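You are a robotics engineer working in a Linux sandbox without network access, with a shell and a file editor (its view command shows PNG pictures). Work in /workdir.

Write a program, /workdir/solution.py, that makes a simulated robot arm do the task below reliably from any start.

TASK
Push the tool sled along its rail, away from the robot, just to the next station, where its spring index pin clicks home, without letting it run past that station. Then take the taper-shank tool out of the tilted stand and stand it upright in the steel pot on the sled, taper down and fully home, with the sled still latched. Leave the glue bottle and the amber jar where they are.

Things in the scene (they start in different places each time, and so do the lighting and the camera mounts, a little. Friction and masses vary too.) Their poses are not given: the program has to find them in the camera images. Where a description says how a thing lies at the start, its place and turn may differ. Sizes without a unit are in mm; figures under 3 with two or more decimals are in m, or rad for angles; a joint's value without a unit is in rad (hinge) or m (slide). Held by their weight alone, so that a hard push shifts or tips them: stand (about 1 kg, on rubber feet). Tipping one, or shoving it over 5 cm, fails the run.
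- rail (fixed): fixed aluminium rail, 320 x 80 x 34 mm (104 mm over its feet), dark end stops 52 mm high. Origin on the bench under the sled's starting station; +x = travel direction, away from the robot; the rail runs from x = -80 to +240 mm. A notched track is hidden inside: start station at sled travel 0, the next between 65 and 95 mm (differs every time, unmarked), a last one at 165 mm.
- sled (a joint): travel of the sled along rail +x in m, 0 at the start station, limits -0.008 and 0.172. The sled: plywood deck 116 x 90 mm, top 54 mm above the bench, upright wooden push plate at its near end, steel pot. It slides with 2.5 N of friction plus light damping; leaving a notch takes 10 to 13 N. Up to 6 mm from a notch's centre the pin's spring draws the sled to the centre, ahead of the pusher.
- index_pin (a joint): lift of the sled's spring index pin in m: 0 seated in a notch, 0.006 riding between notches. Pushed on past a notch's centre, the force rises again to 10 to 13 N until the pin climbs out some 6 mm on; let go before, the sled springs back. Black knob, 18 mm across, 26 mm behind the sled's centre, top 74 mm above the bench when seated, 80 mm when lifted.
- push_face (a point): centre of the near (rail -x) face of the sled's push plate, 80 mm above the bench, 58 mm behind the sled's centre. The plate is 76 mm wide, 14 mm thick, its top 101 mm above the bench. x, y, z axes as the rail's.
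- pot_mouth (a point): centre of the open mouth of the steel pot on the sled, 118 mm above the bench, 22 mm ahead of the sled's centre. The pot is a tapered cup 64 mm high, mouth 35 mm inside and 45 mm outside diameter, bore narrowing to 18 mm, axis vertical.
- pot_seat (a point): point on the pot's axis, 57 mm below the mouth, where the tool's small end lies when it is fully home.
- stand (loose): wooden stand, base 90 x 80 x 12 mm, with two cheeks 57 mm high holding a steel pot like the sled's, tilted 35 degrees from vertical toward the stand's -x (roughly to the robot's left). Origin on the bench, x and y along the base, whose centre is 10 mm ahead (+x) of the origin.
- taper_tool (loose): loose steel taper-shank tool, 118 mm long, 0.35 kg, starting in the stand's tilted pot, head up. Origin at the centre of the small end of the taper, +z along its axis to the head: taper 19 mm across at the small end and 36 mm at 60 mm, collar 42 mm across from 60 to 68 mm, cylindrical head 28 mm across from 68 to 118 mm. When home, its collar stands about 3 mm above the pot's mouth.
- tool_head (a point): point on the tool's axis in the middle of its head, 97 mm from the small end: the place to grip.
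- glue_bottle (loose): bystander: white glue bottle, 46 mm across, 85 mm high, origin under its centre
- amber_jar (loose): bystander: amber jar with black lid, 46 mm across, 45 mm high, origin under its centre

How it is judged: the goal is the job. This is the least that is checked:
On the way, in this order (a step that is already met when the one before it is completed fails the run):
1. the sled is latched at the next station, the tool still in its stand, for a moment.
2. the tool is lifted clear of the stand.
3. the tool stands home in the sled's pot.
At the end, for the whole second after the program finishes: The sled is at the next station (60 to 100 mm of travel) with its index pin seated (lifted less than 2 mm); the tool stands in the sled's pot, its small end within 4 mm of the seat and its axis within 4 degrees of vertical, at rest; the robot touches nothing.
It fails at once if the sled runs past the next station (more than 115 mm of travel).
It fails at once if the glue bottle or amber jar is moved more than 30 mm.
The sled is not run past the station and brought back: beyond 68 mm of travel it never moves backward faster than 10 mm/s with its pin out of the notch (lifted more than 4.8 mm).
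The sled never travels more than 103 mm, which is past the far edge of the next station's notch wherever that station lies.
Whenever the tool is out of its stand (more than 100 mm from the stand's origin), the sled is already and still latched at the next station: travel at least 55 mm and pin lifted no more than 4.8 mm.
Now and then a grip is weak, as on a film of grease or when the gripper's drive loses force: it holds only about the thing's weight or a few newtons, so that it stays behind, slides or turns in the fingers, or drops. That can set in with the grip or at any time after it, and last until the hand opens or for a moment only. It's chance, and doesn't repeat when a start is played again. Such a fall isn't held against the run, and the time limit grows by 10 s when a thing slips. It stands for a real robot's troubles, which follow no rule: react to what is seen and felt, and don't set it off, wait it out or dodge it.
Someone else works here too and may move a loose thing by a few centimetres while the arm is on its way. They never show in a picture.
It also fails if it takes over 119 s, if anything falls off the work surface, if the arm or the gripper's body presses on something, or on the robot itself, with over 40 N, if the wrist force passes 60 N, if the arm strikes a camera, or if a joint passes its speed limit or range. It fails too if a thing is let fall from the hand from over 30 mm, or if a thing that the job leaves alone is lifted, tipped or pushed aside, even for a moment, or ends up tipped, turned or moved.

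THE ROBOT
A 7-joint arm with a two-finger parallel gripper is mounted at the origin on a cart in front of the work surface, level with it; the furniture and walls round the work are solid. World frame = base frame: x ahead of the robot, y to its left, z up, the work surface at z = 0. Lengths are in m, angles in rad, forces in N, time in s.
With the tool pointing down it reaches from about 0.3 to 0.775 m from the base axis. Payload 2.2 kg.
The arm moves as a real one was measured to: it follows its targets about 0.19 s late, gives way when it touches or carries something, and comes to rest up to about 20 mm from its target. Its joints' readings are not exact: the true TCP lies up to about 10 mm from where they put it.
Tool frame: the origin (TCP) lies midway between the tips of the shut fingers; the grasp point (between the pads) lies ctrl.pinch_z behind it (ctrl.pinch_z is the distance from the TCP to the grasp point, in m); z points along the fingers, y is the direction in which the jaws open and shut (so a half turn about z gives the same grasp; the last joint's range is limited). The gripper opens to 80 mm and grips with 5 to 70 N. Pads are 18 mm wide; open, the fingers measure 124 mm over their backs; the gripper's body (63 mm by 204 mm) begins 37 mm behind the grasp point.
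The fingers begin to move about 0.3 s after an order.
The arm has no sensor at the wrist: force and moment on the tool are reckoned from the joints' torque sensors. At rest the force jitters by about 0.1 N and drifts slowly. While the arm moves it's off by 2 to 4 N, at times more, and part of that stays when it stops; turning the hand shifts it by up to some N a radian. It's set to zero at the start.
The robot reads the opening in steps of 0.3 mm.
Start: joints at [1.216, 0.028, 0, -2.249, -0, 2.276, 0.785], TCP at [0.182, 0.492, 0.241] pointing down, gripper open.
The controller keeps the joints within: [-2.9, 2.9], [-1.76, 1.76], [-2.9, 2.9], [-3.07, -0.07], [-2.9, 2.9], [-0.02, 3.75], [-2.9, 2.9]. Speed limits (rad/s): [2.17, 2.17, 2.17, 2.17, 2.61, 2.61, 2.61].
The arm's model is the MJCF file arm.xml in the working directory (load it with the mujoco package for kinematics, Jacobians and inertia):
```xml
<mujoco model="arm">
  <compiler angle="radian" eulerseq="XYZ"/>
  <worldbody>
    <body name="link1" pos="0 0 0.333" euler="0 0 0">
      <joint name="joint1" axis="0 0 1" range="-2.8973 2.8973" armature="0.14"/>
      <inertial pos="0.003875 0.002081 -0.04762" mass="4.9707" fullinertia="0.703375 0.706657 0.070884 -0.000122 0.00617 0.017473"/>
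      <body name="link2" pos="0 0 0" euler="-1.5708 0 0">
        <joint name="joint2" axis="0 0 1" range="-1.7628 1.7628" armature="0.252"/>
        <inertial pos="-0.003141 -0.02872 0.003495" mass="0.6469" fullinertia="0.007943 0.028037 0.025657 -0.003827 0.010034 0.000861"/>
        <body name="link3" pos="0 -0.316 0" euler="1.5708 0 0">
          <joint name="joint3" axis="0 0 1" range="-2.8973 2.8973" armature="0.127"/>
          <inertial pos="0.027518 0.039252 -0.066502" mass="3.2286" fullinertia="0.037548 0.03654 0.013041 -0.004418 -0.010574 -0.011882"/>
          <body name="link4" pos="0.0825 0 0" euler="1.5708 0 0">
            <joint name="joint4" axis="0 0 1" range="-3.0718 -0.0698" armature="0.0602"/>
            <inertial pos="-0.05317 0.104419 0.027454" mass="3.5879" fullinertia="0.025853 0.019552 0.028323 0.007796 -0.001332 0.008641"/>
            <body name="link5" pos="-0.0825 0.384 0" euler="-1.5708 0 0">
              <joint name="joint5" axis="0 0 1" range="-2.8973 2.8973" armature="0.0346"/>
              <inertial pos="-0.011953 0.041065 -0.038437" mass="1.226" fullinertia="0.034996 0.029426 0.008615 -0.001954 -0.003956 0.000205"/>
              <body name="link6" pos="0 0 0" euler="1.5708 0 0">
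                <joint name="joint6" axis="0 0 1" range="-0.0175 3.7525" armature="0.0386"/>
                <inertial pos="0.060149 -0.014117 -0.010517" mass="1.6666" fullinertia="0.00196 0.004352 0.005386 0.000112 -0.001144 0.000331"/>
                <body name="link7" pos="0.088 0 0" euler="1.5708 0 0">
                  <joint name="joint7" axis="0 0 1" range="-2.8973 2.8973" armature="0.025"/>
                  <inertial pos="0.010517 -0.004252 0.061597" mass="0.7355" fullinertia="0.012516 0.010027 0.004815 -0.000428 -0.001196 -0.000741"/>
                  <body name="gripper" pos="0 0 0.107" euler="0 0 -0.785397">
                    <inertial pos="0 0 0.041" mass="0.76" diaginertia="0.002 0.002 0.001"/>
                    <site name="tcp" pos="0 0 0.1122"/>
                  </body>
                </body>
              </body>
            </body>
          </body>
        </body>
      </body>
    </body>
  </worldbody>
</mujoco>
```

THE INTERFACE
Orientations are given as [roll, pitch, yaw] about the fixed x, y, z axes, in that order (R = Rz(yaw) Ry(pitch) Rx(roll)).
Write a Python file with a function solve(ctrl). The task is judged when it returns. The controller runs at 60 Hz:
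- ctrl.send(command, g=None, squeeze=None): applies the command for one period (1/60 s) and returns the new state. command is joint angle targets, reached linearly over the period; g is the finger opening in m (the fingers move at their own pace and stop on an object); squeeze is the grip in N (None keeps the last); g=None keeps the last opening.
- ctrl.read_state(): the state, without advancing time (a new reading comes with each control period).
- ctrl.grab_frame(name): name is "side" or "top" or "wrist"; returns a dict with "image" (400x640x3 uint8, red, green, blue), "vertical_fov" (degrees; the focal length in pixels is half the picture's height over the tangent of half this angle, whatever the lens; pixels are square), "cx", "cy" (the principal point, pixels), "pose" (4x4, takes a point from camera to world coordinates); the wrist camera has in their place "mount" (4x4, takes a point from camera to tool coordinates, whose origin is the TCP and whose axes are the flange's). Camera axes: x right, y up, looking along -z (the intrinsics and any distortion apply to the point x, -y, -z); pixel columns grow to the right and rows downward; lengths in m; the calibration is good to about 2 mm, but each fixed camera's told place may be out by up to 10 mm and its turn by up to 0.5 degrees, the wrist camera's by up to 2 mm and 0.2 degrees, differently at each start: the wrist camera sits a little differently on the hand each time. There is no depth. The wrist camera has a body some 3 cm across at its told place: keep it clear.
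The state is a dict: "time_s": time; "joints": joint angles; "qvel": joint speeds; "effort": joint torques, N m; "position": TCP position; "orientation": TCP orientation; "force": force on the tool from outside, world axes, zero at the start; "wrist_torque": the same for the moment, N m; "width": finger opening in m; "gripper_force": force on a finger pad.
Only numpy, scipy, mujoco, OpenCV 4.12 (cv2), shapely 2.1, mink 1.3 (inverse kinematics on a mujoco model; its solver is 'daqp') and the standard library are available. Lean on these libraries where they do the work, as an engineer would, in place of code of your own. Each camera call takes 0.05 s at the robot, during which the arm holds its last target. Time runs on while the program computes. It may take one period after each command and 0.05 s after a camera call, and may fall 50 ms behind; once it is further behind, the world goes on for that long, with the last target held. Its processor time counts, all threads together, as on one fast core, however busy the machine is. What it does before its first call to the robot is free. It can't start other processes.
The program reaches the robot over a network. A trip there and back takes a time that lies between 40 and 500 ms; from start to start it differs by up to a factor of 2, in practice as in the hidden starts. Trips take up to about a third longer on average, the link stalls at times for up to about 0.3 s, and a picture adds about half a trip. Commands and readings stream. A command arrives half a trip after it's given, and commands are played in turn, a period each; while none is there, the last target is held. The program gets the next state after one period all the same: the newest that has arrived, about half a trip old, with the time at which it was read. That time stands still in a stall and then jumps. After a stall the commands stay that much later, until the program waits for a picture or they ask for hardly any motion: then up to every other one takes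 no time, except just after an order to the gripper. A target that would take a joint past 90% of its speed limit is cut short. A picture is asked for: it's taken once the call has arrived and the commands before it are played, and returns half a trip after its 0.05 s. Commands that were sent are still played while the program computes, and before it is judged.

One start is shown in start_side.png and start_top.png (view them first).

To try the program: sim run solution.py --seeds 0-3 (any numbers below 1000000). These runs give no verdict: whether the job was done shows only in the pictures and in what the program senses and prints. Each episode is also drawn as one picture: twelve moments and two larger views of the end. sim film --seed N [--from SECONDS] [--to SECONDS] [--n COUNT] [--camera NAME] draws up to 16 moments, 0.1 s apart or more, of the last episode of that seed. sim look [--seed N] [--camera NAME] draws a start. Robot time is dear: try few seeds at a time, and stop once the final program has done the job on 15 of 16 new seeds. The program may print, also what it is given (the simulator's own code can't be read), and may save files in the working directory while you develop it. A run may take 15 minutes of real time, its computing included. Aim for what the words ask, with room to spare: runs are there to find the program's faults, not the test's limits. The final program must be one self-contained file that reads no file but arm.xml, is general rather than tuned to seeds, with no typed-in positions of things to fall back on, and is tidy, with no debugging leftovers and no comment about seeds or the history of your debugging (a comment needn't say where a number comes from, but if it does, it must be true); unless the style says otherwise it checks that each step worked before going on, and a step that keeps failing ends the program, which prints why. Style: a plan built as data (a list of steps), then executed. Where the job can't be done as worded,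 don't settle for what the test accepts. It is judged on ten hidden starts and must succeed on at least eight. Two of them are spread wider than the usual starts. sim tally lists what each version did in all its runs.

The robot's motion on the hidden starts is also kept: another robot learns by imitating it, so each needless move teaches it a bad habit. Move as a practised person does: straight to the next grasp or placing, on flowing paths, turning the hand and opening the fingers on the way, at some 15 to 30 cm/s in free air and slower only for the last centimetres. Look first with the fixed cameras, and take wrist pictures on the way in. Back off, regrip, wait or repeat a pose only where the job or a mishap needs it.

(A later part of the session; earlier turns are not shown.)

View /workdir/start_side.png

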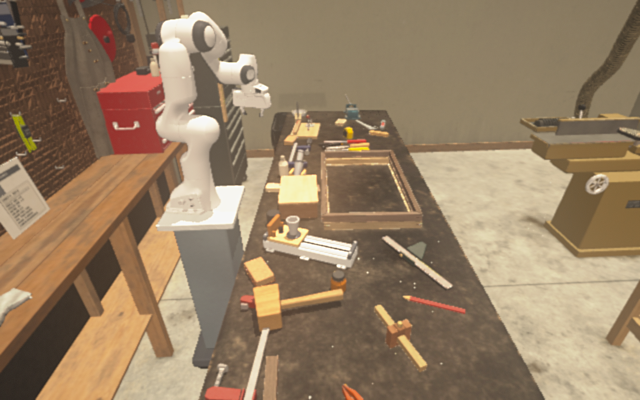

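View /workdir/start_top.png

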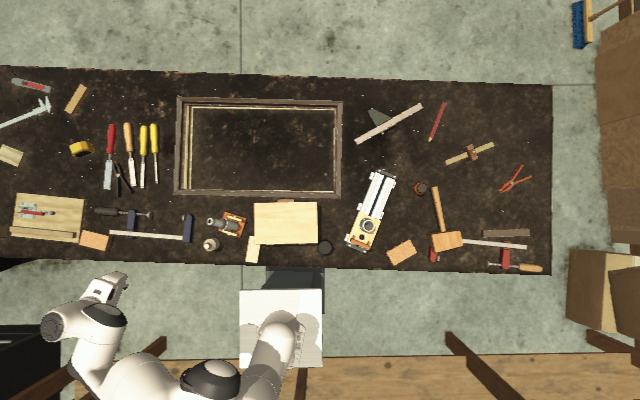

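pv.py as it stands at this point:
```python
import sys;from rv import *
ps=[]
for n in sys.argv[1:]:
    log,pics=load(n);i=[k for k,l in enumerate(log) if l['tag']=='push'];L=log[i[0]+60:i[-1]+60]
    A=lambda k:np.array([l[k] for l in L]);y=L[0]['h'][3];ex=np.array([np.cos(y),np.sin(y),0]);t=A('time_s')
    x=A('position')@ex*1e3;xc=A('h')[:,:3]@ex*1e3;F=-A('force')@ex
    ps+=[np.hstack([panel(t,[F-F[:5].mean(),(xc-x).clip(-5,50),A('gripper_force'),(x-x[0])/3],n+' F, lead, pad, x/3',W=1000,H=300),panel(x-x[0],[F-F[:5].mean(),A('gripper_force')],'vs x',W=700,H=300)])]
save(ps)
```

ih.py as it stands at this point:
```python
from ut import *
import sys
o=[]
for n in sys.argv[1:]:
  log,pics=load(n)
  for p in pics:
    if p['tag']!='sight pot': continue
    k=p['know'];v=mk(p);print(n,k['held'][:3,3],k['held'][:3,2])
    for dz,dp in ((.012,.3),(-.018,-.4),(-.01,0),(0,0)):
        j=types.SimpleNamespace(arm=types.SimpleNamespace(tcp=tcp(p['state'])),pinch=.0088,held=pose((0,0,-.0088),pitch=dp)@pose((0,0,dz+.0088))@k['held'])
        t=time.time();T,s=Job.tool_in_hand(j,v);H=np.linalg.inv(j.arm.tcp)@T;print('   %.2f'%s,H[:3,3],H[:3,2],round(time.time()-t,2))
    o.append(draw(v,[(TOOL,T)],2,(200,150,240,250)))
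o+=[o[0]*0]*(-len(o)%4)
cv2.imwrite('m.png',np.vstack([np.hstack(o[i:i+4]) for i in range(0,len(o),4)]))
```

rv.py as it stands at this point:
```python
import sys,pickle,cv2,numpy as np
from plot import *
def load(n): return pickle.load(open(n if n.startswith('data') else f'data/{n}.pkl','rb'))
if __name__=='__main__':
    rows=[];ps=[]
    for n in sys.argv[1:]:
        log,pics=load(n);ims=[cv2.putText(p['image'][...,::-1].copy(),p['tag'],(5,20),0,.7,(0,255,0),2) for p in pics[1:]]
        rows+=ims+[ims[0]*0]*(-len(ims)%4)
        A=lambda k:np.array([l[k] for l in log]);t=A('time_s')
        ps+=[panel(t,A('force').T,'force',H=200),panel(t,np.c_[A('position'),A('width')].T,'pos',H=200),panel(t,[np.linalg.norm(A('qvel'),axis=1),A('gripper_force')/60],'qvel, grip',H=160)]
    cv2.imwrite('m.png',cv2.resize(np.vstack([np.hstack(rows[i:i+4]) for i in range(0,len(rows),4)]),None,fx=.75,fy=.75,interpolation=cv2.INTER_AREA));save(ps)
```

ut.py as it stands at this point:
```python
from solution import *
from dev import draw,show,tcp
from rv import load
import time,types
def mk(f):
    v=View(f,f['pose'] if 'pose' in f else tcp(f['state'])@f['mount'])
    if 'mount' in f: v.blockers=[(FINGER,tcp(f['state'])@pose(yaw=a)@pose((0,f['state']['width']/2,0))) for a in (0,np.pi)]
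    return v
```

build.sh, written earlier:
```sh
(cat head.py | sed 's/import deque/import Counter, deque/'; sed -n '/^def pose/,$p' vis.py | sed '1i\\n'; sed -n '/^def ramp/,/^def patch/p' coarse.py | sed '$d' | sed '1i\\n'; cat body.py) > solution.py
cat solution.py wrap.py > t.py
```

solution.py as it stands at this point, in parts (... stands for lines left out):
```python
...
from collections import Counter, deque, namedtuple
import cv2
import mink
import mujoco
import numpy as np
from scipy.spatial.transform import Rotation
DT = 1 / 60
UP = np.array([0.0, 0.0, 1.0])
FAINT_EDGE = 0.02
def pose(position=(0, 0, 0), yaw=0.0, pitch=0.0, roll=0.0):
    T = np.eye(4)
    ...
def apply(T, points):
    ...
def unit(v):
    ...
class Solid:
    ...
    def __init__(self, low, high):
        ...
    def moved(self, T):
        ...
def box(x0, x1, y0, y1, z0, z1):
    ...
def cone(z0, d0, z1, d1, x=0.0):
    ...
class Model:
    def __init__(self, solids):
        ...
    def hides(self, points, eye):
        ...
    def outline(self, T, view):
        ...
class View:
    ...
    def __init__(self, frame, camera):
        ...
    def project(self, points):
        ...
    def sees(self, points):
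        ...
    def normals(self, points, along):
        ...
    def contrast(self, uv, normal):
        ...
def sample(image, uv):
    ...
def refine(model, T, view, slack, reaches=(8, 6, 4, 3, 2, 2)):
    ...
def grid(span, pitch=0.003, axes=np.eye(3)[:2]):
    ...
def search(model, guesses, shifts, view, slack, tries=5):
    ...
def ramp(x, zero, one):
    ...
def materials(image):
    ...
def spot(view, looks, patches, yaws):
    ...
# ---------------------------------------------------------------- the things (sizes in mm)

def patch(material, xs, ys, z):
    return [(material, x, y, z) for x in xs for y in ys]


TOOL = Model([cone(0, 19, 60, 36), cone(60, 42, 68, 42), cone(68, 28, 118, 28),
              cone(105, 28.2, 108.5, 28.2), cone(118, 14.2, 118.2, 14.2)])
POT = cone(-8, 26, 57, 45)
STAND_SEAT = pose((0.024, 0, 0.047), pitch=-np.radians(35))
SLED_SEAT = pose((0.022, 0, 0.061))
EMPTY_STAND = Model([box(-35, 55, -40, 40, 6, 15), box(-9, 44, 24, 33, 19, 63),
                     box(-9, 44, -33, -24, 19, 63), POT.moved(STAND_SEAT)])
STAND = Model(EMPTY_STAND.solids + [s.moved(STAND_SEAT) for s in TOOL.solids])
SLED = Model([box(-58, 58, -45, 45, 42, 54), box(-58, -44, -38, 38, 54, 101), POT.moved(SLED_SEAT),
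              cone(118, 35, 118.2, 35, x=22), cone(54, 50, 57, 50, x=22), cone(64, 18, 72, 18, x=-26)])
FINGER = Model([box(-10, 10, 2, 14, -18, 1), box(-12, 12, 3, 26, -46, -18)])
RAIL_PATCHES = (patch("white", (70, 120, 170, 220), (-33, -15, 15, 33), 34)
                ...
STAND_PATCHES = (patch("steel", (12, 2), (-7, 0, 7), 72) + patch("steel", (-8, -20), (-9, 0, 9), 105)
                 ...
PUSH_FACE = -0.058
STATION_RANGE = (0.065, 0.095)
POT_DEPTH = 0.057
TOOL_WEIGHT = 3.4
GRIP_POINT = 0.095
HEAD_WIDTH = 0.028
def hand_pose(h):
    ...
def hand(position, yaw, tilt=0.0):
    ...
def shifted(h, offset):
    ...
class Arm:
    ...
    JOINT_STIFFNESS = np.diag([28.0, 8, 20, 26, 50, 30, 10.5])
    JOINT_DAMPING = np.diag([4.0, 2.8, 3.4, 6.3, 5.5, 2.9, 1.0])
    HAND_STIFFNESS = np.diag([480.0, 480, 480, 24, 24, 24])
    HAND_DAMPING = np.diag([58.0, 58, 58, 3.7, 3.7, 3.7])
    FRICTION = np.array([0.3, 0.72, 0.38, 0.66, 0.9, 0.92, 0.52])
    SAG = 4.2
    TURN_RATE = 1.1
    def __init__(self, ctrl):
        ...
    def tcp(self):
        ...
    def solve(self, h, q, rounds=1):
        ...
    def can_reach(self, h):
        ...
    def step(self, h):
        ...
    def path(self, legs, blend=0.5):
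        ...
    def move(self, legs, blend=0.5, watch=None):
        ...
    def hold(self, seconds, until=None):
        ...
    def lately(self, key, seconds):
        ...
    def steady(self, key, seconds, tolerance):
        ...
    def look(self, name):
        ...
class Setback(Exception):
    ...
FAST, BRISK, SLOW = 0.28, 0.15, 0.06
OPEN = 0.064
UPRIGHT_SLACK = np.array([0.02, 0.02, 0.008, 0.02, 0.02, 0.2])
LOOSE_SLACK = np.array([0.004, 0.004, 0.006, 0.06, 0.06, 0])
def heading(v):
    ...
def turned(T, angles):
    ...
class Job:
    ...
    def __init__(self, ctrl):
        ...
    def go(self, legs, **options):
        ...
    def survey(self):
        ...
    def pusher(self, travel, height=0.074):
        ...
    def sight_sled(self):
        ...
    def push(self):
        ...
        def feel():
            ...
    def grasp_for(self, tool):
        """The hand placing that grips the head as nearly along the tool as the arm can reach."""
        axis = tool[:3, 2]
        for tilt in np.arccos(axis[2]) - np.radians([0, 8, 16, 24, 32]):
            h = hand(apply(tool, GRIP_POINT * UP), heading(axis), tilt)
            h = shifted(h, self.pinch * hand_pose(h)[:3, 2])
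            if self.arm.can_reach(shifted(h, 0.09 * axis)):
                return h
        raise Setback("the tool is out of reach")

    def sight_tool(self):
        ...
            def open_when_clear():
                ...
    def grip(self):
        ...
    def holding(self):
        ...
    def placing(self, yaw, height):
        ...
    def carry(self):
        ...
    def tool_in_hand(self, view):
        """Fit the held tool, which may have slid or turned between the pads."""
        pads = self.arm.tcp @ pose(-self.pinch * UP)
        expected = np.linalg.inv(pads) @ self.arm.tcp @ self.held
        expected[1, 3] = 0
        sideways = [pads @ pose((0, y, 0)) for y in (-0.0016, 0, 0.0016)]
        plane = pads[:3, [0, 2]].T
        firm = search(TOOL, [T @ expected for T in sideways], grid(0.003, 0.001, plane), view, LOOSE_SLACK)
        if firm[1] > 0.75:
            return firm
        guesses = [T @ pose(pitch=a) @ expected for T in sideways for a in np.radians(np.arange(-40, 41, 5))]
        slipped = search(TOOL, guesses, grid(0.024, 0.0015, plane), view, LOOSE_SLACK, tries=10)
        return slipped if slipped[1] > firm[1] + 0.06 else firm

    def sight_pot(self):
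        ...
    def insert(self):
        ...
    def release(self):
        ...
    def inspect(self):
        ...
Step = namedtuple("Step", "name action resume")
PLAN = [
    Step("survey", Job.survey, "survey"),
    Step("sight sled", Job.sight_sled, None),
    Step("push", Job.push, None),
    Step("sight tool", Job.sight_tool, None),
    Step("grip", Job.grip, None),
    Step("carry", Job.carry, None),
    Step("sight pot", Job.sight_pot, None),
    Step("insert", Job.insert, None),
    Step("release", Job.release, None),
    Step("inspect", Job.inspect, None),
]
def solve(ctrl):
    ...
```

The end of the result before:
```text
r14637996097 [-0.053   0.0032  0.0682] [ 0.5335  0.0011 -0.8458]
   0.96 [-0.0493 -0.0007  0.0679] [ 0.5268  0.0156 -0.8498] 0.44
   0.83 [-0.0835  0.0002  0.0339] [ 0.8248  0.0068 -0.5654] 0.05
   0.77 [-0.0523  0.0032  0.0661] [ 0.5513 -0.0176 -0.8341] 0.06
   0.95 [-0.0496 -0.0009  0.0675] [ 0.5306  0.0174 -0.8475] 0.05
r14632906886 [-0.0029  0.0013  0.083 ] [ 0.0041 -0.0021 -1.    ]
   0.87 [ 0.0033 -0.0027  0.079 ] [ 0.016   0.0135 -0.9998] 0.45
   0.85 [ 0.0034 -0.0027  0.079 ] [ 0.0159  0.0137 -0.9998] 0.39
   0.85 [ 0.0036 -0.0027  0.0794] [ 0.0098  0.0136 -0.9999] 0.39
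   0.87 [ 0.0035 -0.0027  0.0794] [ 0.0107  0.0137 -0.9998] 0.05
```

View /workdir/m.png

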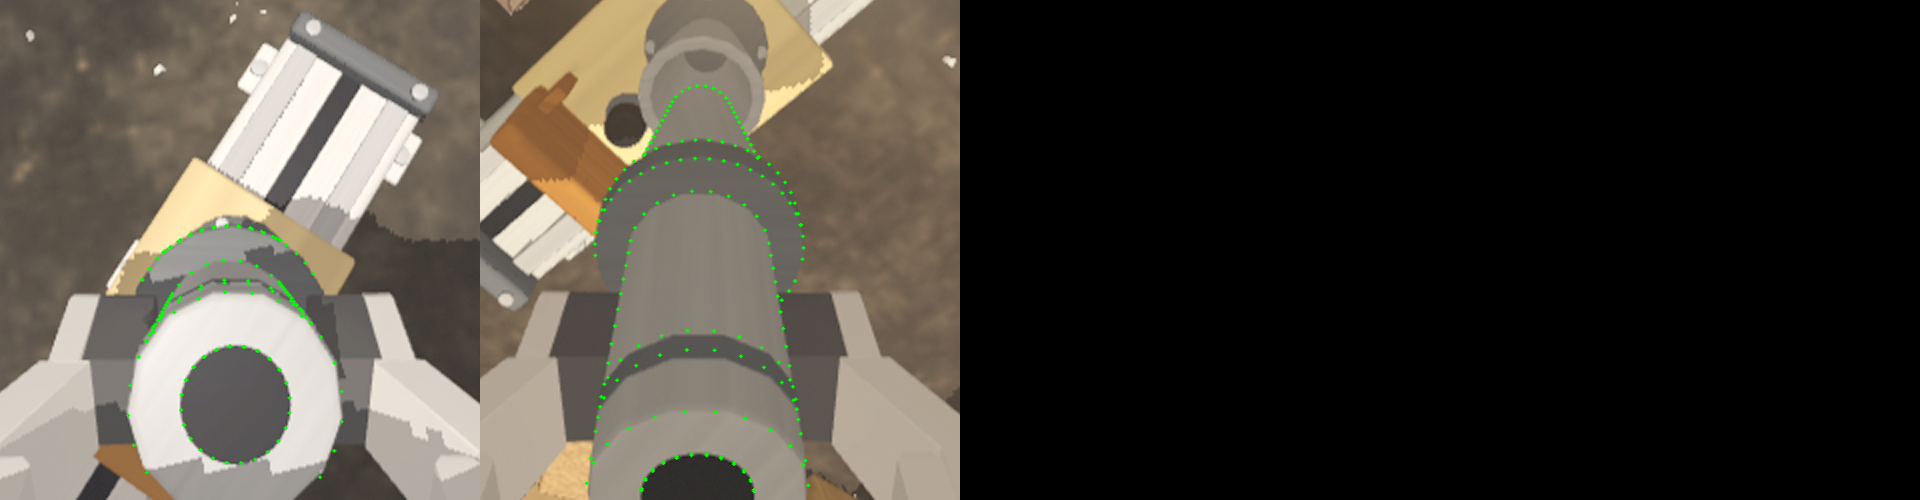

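```bash
cd /workdir; sed -i 's/cone(105, 28.2, 108.5, 28.2)/cone(105, 28.2, 110, 28.2)/; s/firm\[1\] > 0.75/firm[1] > 0.85/; s/shifted(h, 0.09 \* axis)/shifted(h, 0.075 * axis)/' body.py; sh build.sh; sim run t.py --seeds 2-5 | tee out.txt; R=$(grep -o 'r[0-9]\{8,\}' out.txt); python pv.py $R; python ih.py $R
```

View /workdir/m2.png

View /workdir/m.png

```text
seed 2: ran (28.77 s, 0.62 s of it while the program computed)
  peaks (forces smoothed over 0.04 s; joint_speed as a share of its limit): {'wrist_N': 18.26, 'joint_speed': 0.35}
  printed:
    top view: rail 0.89, stand 0.89
      [0.0] survey err [0. 0. 0.] w 80.4
    sled fit 0.64
      [5.1] sight sled err [ 1.4 -1.2  0.3] w 0.3
    notch felt at 85 mm 0.06215534106417996
      [13.7] push err [-15.2   1.4   2.1] w 0.3
    stand fit 0.88, 8 mm from where expected
      [18.0] sight tool err [3.3 0.9 0.5] w 64.2
    held [0.0002 0.0011 0.0867] [ 0.0003  0.0008 -1.    ] 0.026892000000000003
      [20.8] grip err [-1.1  0.3  0.5] w 26.9
      [24.4] carry err [-20.   82.2   3.4] w 26.9
    tool fit 0.91, sled fit 0.68 [-0.0019 -0.0039 -0.    ]
    held [ 0.0018 -0.0016  0.087 ] [ 0.0027  0.0173 -0.9998]
      [25.2] sight pot err [ 1.5 -1.8  0.9] w 26.9
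    gap [-0.0002  0.0006  0.0153]
      [27.0] insert err [-0.2  0.7 17.3] w 26.9
    insert the tool did not go home
    data/r15107004688.pkl
seed 3: ran (31.54 s, 1.04 s of it while the program computed)
  peaks (forces smoothed over 0.04 s; joint_speed as a share of its limit): {'wrist_N': 18.38, 'joint_speed': 0.34}
  printed:
    top view: rail 0.91, stand 0.91
      [0.0] survey err [0. 0. 0.] w 80.4
    sled fit 0.65
      [5.6] sight sled err [ 2.7 -1.4  1.2] w 0.3
    notch felt at 70 mm 0.0620745315197868
      [13.3] push err [-9.6  4.1  2.1] w 0.3
    stand fit 0.85, 12 mm from where expected
      [17.5] sight tool err [2.7 0.  0.1] w 64.2
    held [0.0008 0.0001 0.0873] [ 0.0001  0.001  -1.    ] 0.026892000000000003
      [20.3] grip err [-0.2  0.   1.4] w 26.9
      [23.6] carry err [ 18.5 115.2   1.2] w 26.9
    tool fit 0.79, sled fit 0.74 [ 0.0001 -0.0043  0.0027]
    held [ 0.0031 -0.0016  0.0866] [ 0.0056  0.0159 -0.9999]
      [24.6] sight pot err [ 0.5 -1.  -1.6] w 26.9
    gap [-0.001   0.0004  0.007 ]
      [27.1] insert err [-0.9  0.4  9. ] w 26.9
      [28.9] release err [  0.5  -0.1 -76.7] w 64.2
      [30.0] inspect err [ 3.  -2.1  3. ] w 64.2
    data/r15105577031.pkl
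seed 4: ran (31.67 s, 0.62 s of it while the program computed)
  peaks (forces smoothed over 0.04 s; joint_speed as a share of its limit): {'wrist_N': 18.93, 'joint_speed': 0.42}
  printed:
    top view: rail 0.85, stand 0.89
      [0.0] survey err [0. 0. 0.] w 80.4
    sled fit 0.58
      [5.6] sight sled err [ 0.1 -1.3 -1.4] w 0.3
    notch felt at 84 mm 0.07758905218318955
      [12.7] push err [-10.1   3.3   1.7] w 0.3
    stand fit 0.91, 13 mm from where expected
      [17.1] sight tool err [3.5 0.9 0.3] w 64.2
    held [0.0003 0.0009 0.0868] [ 0.0001  0.0007 -1.    ] 0.026892000000000003
      [20.0] grip err [-0.9  0.2  0.7] w 26.9
      [23.4] carry err [ -0.8 145.    3.1] w 26.9
    tool fit 0.93, sled fit 0.78 [-0.0022 -0.0069  0.0021]
    held [ 0.0025 -0.0017  0.0871] [ 0.0011  0.0171 -0.9999]
      [24.6] sight pot err [ 0.5 -1.3  0.2] w 26.9
    gap [0.0008 0.0029 0.0052]
      [27.0] insert err [0.7 2.7 7.1] w 26.9
      [29.0] release err [  1.3   1.  -72.1] w 64.2
      [30.0] inspect err [ 3.8 -1.3  3.4] w 64.2
    data/r15105326929.pkl
seed 5: ran (29.92 s, 0.63 s of it while the program computed)
  peaks (forces smoothed over 0.04 s; joint_speed as a share of its limit): {'wrist_N': 18.62, 'joint_speed': 0.38}
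  printed:
    top view: rail 0.89, stand 0.88
      [0.0] survey err [0. 0. 0.] w 80.4
    sled fit 0.68
      [5.2] sight sled err [ 0.4 -1.4 -0.8] w 0.3
    notch felt at 68 mm 0.06247672971459304
      [12.6] push err [-11.8   3.3   2.1] w 0.3
    stand fit 0.92, 8 mm from where expected
      [16.8] sight tool err [3.6 1.  0.3] w 64.2
    held [-0.0008  0.0016  0.0871] [-0.0001  0.0013 -1.    ] 0.026892000000000003
      [19.5] grip err [-1.3  1.6  0.2] w 26.9
      [23.0] carry err [-4.8 75.6  1. ] w 26.9
    tool fit 0.90, sled fit 0.67 [ 0.0002 -0.0056  0.0043]
    held [ 0.0009 -0.0015  0.0868] [ 0.0027  0.0197 -0.9998]
      [23.8] sight pot err [ 0.3 -1.2 -0.6] w 26.9
    gap [0.0004 0.0022 0.006 ]
      [25.8] insert err [0.3 2.  8. ] w 26.9
      [27.4] release err [  2.4  -0.  -52.3] w 64.2
      [28.4] inspect err [ 3.7 -1.2  3.8] w 64.2
    data/r15104884243.pkl
seed 2 drawn, picture: /workdir/pics/film_11_2.png
seed 3 drawn, picture: /workdir/pics/film_11_3.png
seed 4 drawn, picture: /workdir/pics/film_11_4.png
seed 5 drawn, picture: /workdir/pics/film_11_5.png
4 run
r15107004688 [0.0002 0.0011 0.0867] [ 0.0003  0.0008 -1.    ]
   0.92 [ 0.0015 -0.0015  0.0869] [ 0.0057  0.0169 -0.9998] 0.46
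   0.92 [ 0.0017 -0.0016  0.0869] [ 0.0048  0.0173 -0.9998] 0.38
   0.92 [ 0.0014 -0.0015  0.0869] [ 0.0079  0.0162 -0.9998] 0.39
   0.91 [ 0.0018 -0.0016  0.087 ] [ 0.0027  0.0173 -0.9998] 0.05
r15105577031 [0.0008 0.0001 0.0873] [ 0.0001  0.001  -1.    ]
   0.79 [ 0.0036 -0.0016  0.0867] [ 0.0003  0.0158 -0.9999] 0.45
   0.79 [ 0.0028 -0.0015  0.0865] [ 0.0097  0.0149 -0.9998] 0.4
   0.79 [ 0.0035 -0.0015  0.0866] [ 0.0029  0.0154 -0.9999] 0.4
   0.79 [ 0.0031 -0.0016  0.0866] [ 0.0056  0.0159 -0.9999] 0.43
r15105326929 [0.0003 0.0009 0.0868] [ 0.0001  0.0007 -1.    ]
   0.93 [ 0.0023 -0.0018  0.0871] [ 0.0028  0.0172 -0.9998] 0.49
   0.92 [ 0.0024 -0.0017  0.087 ] [ 0.0025  0.0172 -0.9998] 0.41
   0.93 [ 0.0022 -0.0017  0.0869] [ 0.0052  0.0167 -0.9998] 0.42
   0.93 [ 0.0025 -0.0017  0.0871] [ 0.0011  0.0171 -0.9999] 0.05
r15104884243 [-0.0008  0.0016  0.0871] [-0.0001  0.0013 -1.    ]
   0.91 [ 0.0009 -0.0015  0.0869] [ 0.0013  0.0197 -0.9998] 0.49
   0.91 [ 0.0009 -0.0015  0.0869] [ 0.0015  0.0197 -0.9998] 0.41
   0.90 [ 0.0011 -0.0015  0.087 ] [-0.0012  0.0195 -0.9998] 0.41
   0.90 [ 0.0009 -0.0015  0.0868] [ 0.0027  0.0197 -0.9998] 0.05
```

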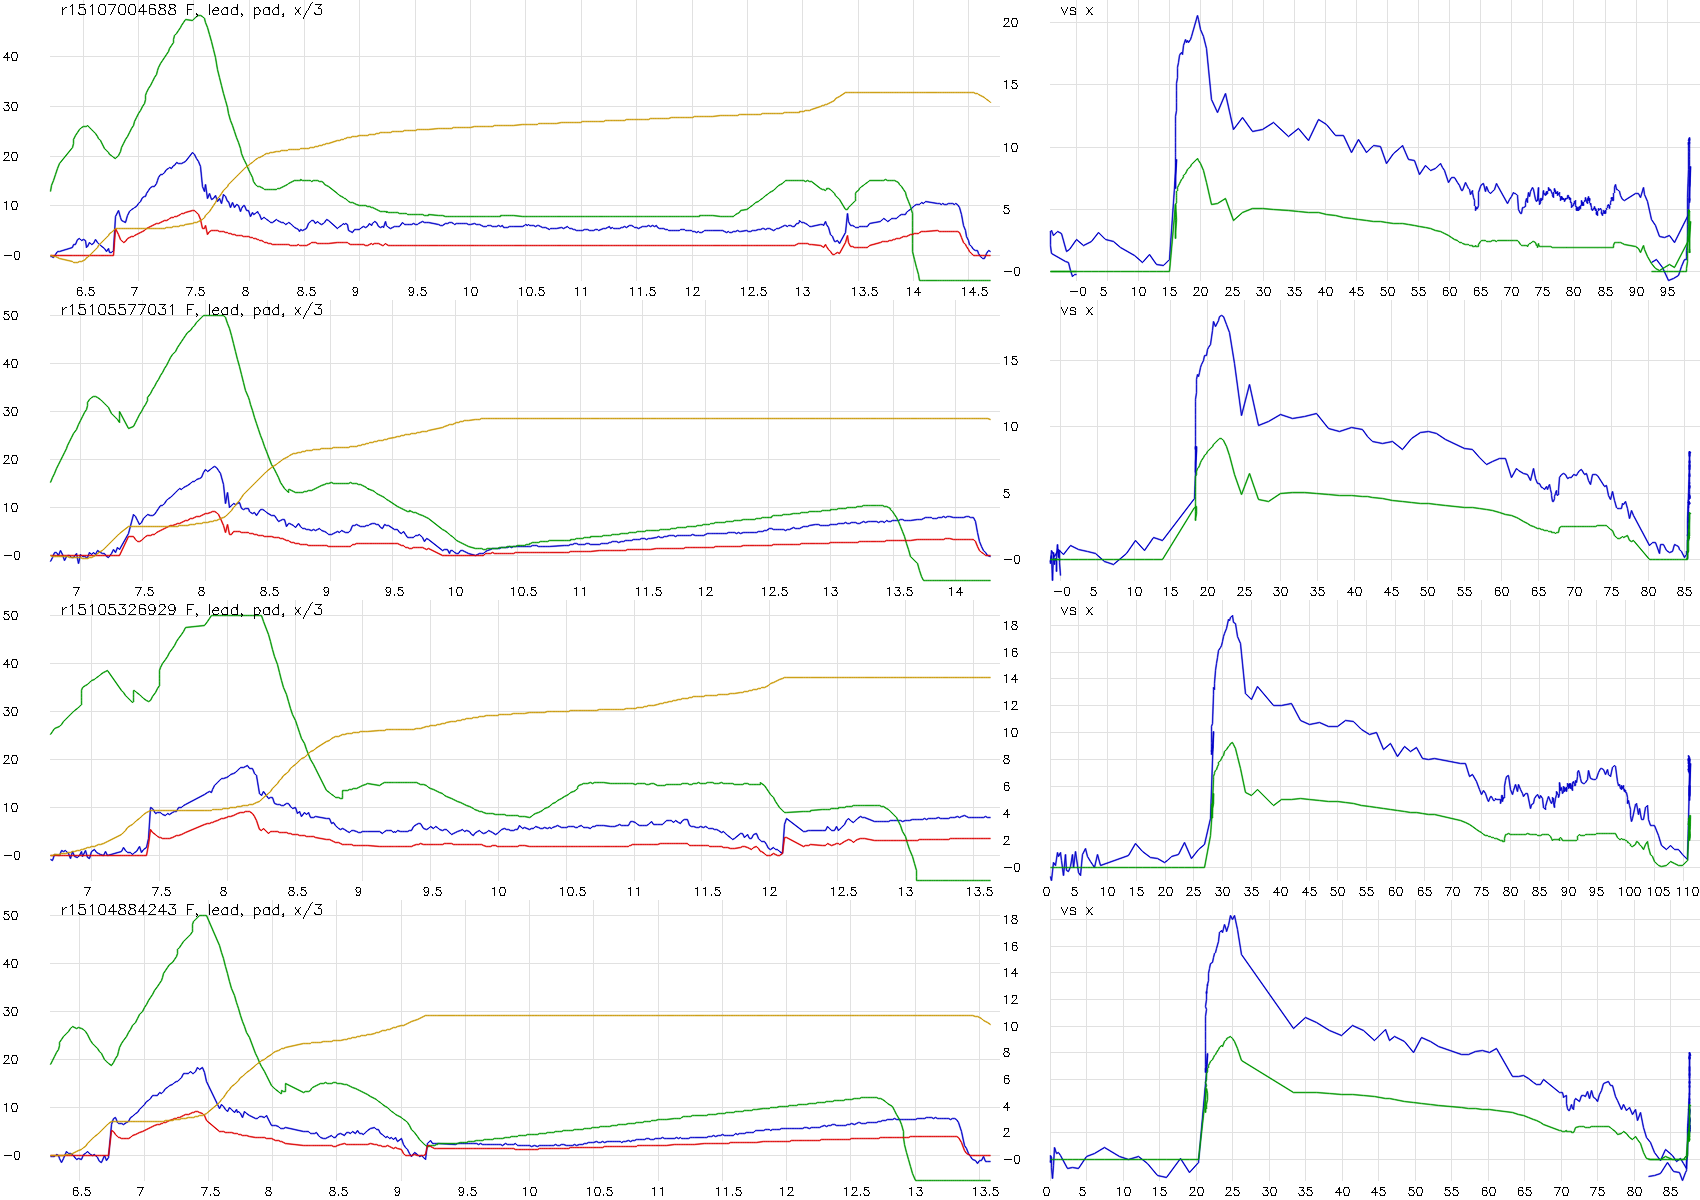

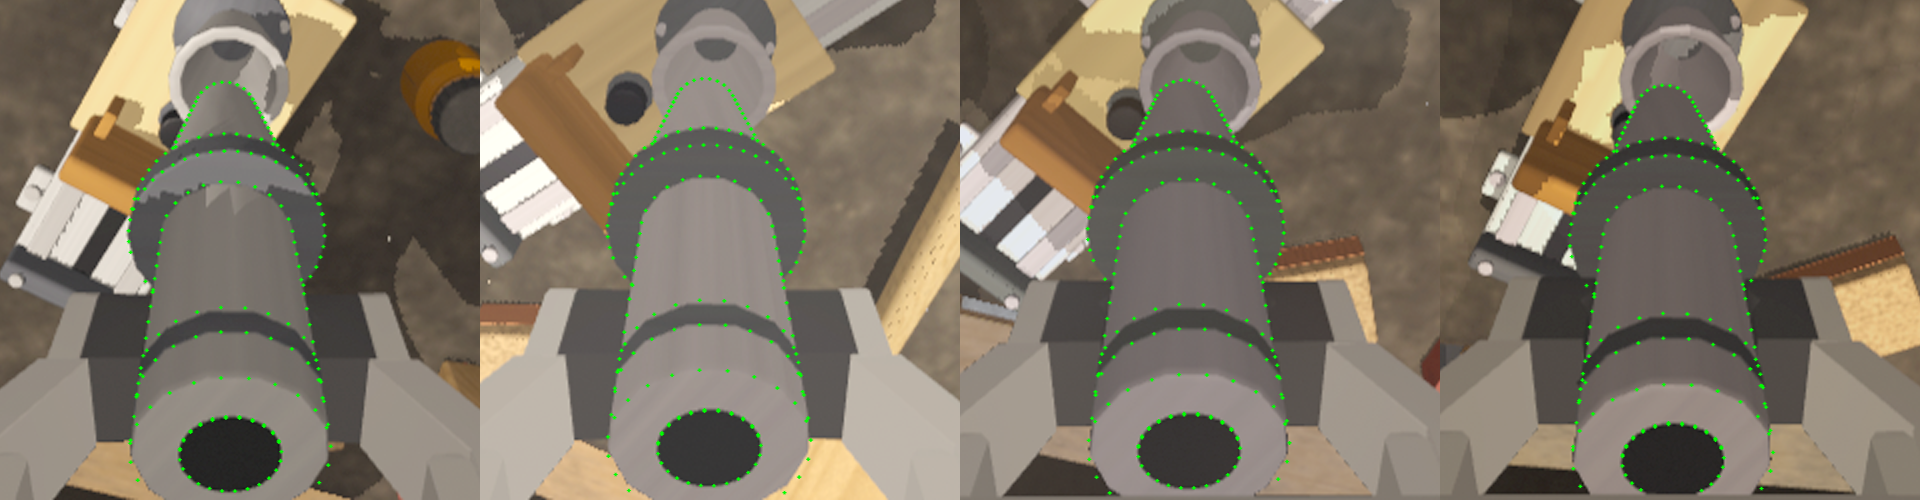

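```bash
cd /workdir; cat > iv.py <<'E'
import sys;from rv import *
from ut import *
ps=[];o=[]
for n in sys.argv[1:]:
    log,pics=load(n);L=[l for l in log if l['tag'] in('insert','release')]
    A=lambda k:np.array([l[k] for l in L]);t=A('time_s');e=[l for l in L if l['tag']=='insert'][-1]['h'][:3]
    ps+=[np.hstack([panel(t,list(((A('position')-e)*1e3).clip(-10,40).T)+[((A('h')[:,2]-e[2])*1e3).clip(-10,40),A('width')*500],n,W=900,H=260),panel(t,(A('force')-A('force')[0]).T,'F',W=700,H=260)])]
    p=pics[-1]
    if p['tag']=='inspect':
        v=mk(p);k=p['know'];b=v.blockers;v.blockers=b+[(TOOL,k['sled']@SLED_SEAT)];S,s1=search(SLED,[k['sled']],grid(.012),v,UPRIGHT_SLACK)
        v.blockers=b+[(SLED,S)];T,s2=search(TOOL,[S@SLED_SEAT],grid(.006),v,LOOSE_SLACK);print(n,s1,s2,show(np.linalg.inv(S@SLED_SEAT)@T),show(np.linalg.inv(k['sled'])@S))
        o.append(draw(v,[(TOOL,T),(SLED,S)],2,(190,70,250,250)))
save(ps);o+=[o[0]*0]*(-len(o)%4)
cv2.imwrite('m.png',np.vstack([np.hstack(o[i:i+4]) for i in range(0,len(o),4)]))
E
python iv.py $(grep -o 'r[0-9]\{8,\}' out.txt) r14632906886
```

View /workdir/m2.png

View /workdir/m.png

```text
r15105577031 0.6923076923076923 0.8516483516483516 (array([-0.2, -0.3,  2.1]), array([-0. , -0.1,  0. ])) (array([-0.9, -3.5,  0.1]), array([-0.6,  0.1, -0.5]))
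r15105326929 0.770949720670391 0.9230769230769231 (array([0.1, 0.1, 1.7]), array([-0., -0.,  0.])) (array([-0.4, -0.1, -1. ]), array([-0. , -0.2,  0.1]))
r15104884243 0.6722408026755853 0.9010989010989011 (array([0.3, 0.1, 1.5]), array([-0.1, -0.4,  0. ])) (array([-0.4, -1.2, -1. ]), array([-0.2, -0.2, -0.2]))
r14632906886 0.7240356083086054 0.9166666666666666 (array([-0.2, -0. ,  1. ]), array([-0.2,  0.3,  0. ])) (array([-3.4, -6.4, -0.3]), array([-0.5, -0. , -0.8]))
```

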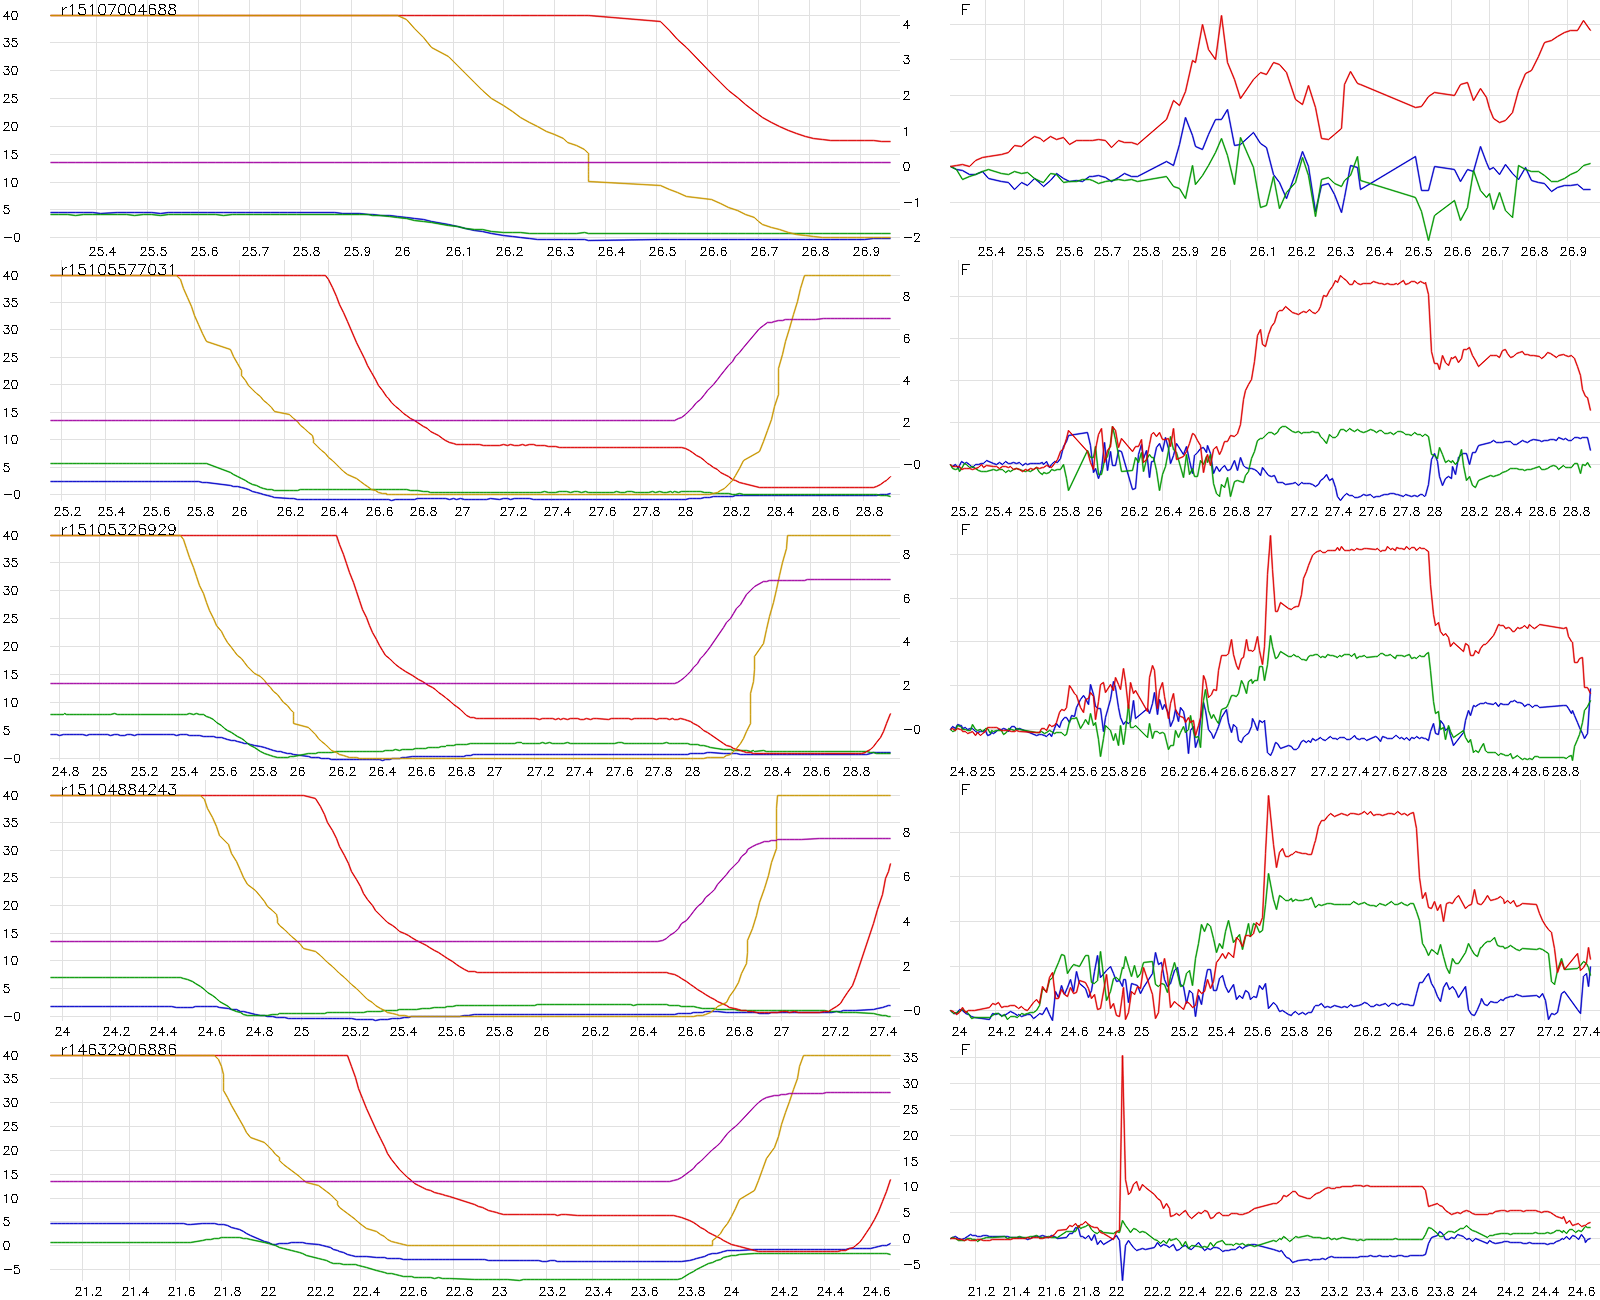

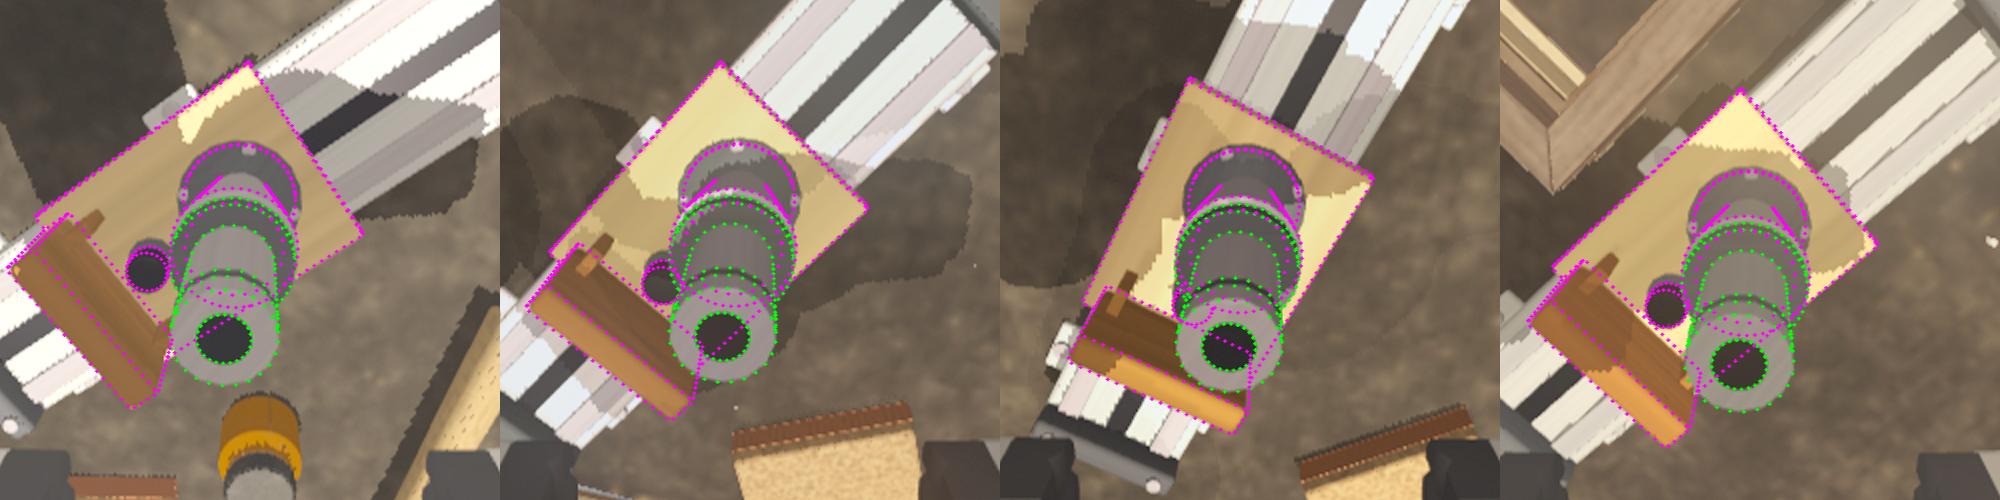

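```bash
cd /workdir; sim film --seed 2 --from 26.5 --to 28.8 --n 6 --camera wrist; python - <<'E'
from rv import *
log,pics=load('r15107004688')
for l in log[-45::3]: print(round(l['time_s'],3),l['position'].round(4),l['h'][2].round(4),l['force'].round(1),l['qvel'].round(2))
E
```

```text
picture: /workdir/pics/part_0_2.png
26.233 [ 0.5415 -0.3865  0.2147] 0.1706 [-1.  -1.5 -2.3] [-0.01  0.12  0.   -0.1  -0.    0.21 -0.01]
26.283 [ 0.5411 -0.3866  0.2095] 0.1681 [-1.4 -1.5 -3.8] [-0.    0.12  0.   -0.08  0.    0.2  -0.  ]
26.325 [ 0.541  -0.3866  0.2053] 0.1661 [-1.8 -1.6 -2.3] [ 0.    0.12  0.   -0.07  0.    0.19 -0.  ]
26.367 [ 0.541  -0.3865  0.2012] 0.1642 [-1.6 -1.6 -2.3] [-0.    0.12  0.   -0.07  0.    0.19 -0.  ]
26.367 [ 0.541  -0.3865  0.2012] 0.1622 [-1.6 -1.6 -2.3] [-0.    0.12  0.   -0.07  0.    0.19 -0.  ]
26.367 [ 0.541  -0.3865  0.2012] 0.1603 [-1.6 -1.6 -2.3] [-0.    0.12  0.   -0.07  0.    0.19 -0.  ]
26.508 [ 0.5411 -0.3866  0.1877] 0.1583 [-0.7 -2.1 -2.9] [ 0.    0.13  0.   -0.05 -0.    0.19 -0.  ]
26.558 [ 0.5412 -0.3866  0.183 ] 0.1564 [-1.  -2.6 -2.5] [ 0.    0.13  0.   -0.05  0.    0.19 -0.  ]
26.642 [ 0.5412 -0.3866  0.1754] 0.1545 [-1.  -2.4 -2.2] [ 0.    0.12 -0.   -0.04 -0.    0.16 -0.  ]
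26.692 [ 0.5412 -0.3866  0.1717] 0.1525 [-0.9 -2.1 -2.6] [ 0.    0.1  -0.   -0.03  0.    0.11 -0.  ]
26.725 [ 0.5411 -0.3865  0.1697] 0.1508 [-1.2 -1.9 -3.4] [ 0.    0.08  0.   -0.01  0.    0.08 -0.  ]
26.775 [ 0.5411 -0.3865  0.1676] 0.1496 [-1.3 -1.2 -2.4] [ 0.    0.05 -0.    0.    0.    0.04  0.  ]
26.825 [ 0.5411 -0.3866  0.1666] 0.1491 [-1.4 -1.3 -1.5] [-0.    0.02 -0.   -0.   -0.    0.02 -0.  ]
26.875 [ 0.5412 -0.3866  0.1664] 0.149 [-1.6 -1.6 -0.9] [ 0.    0.    0.    0.    0.    0.01 -0.  ]
26.925 [ 0.5412 -0.3866  0.1664] 0.149 [-1.5 -1.4 -0.7] [ 0.    0.   -0.   -0.    0.    0.01 -0.  ]
```

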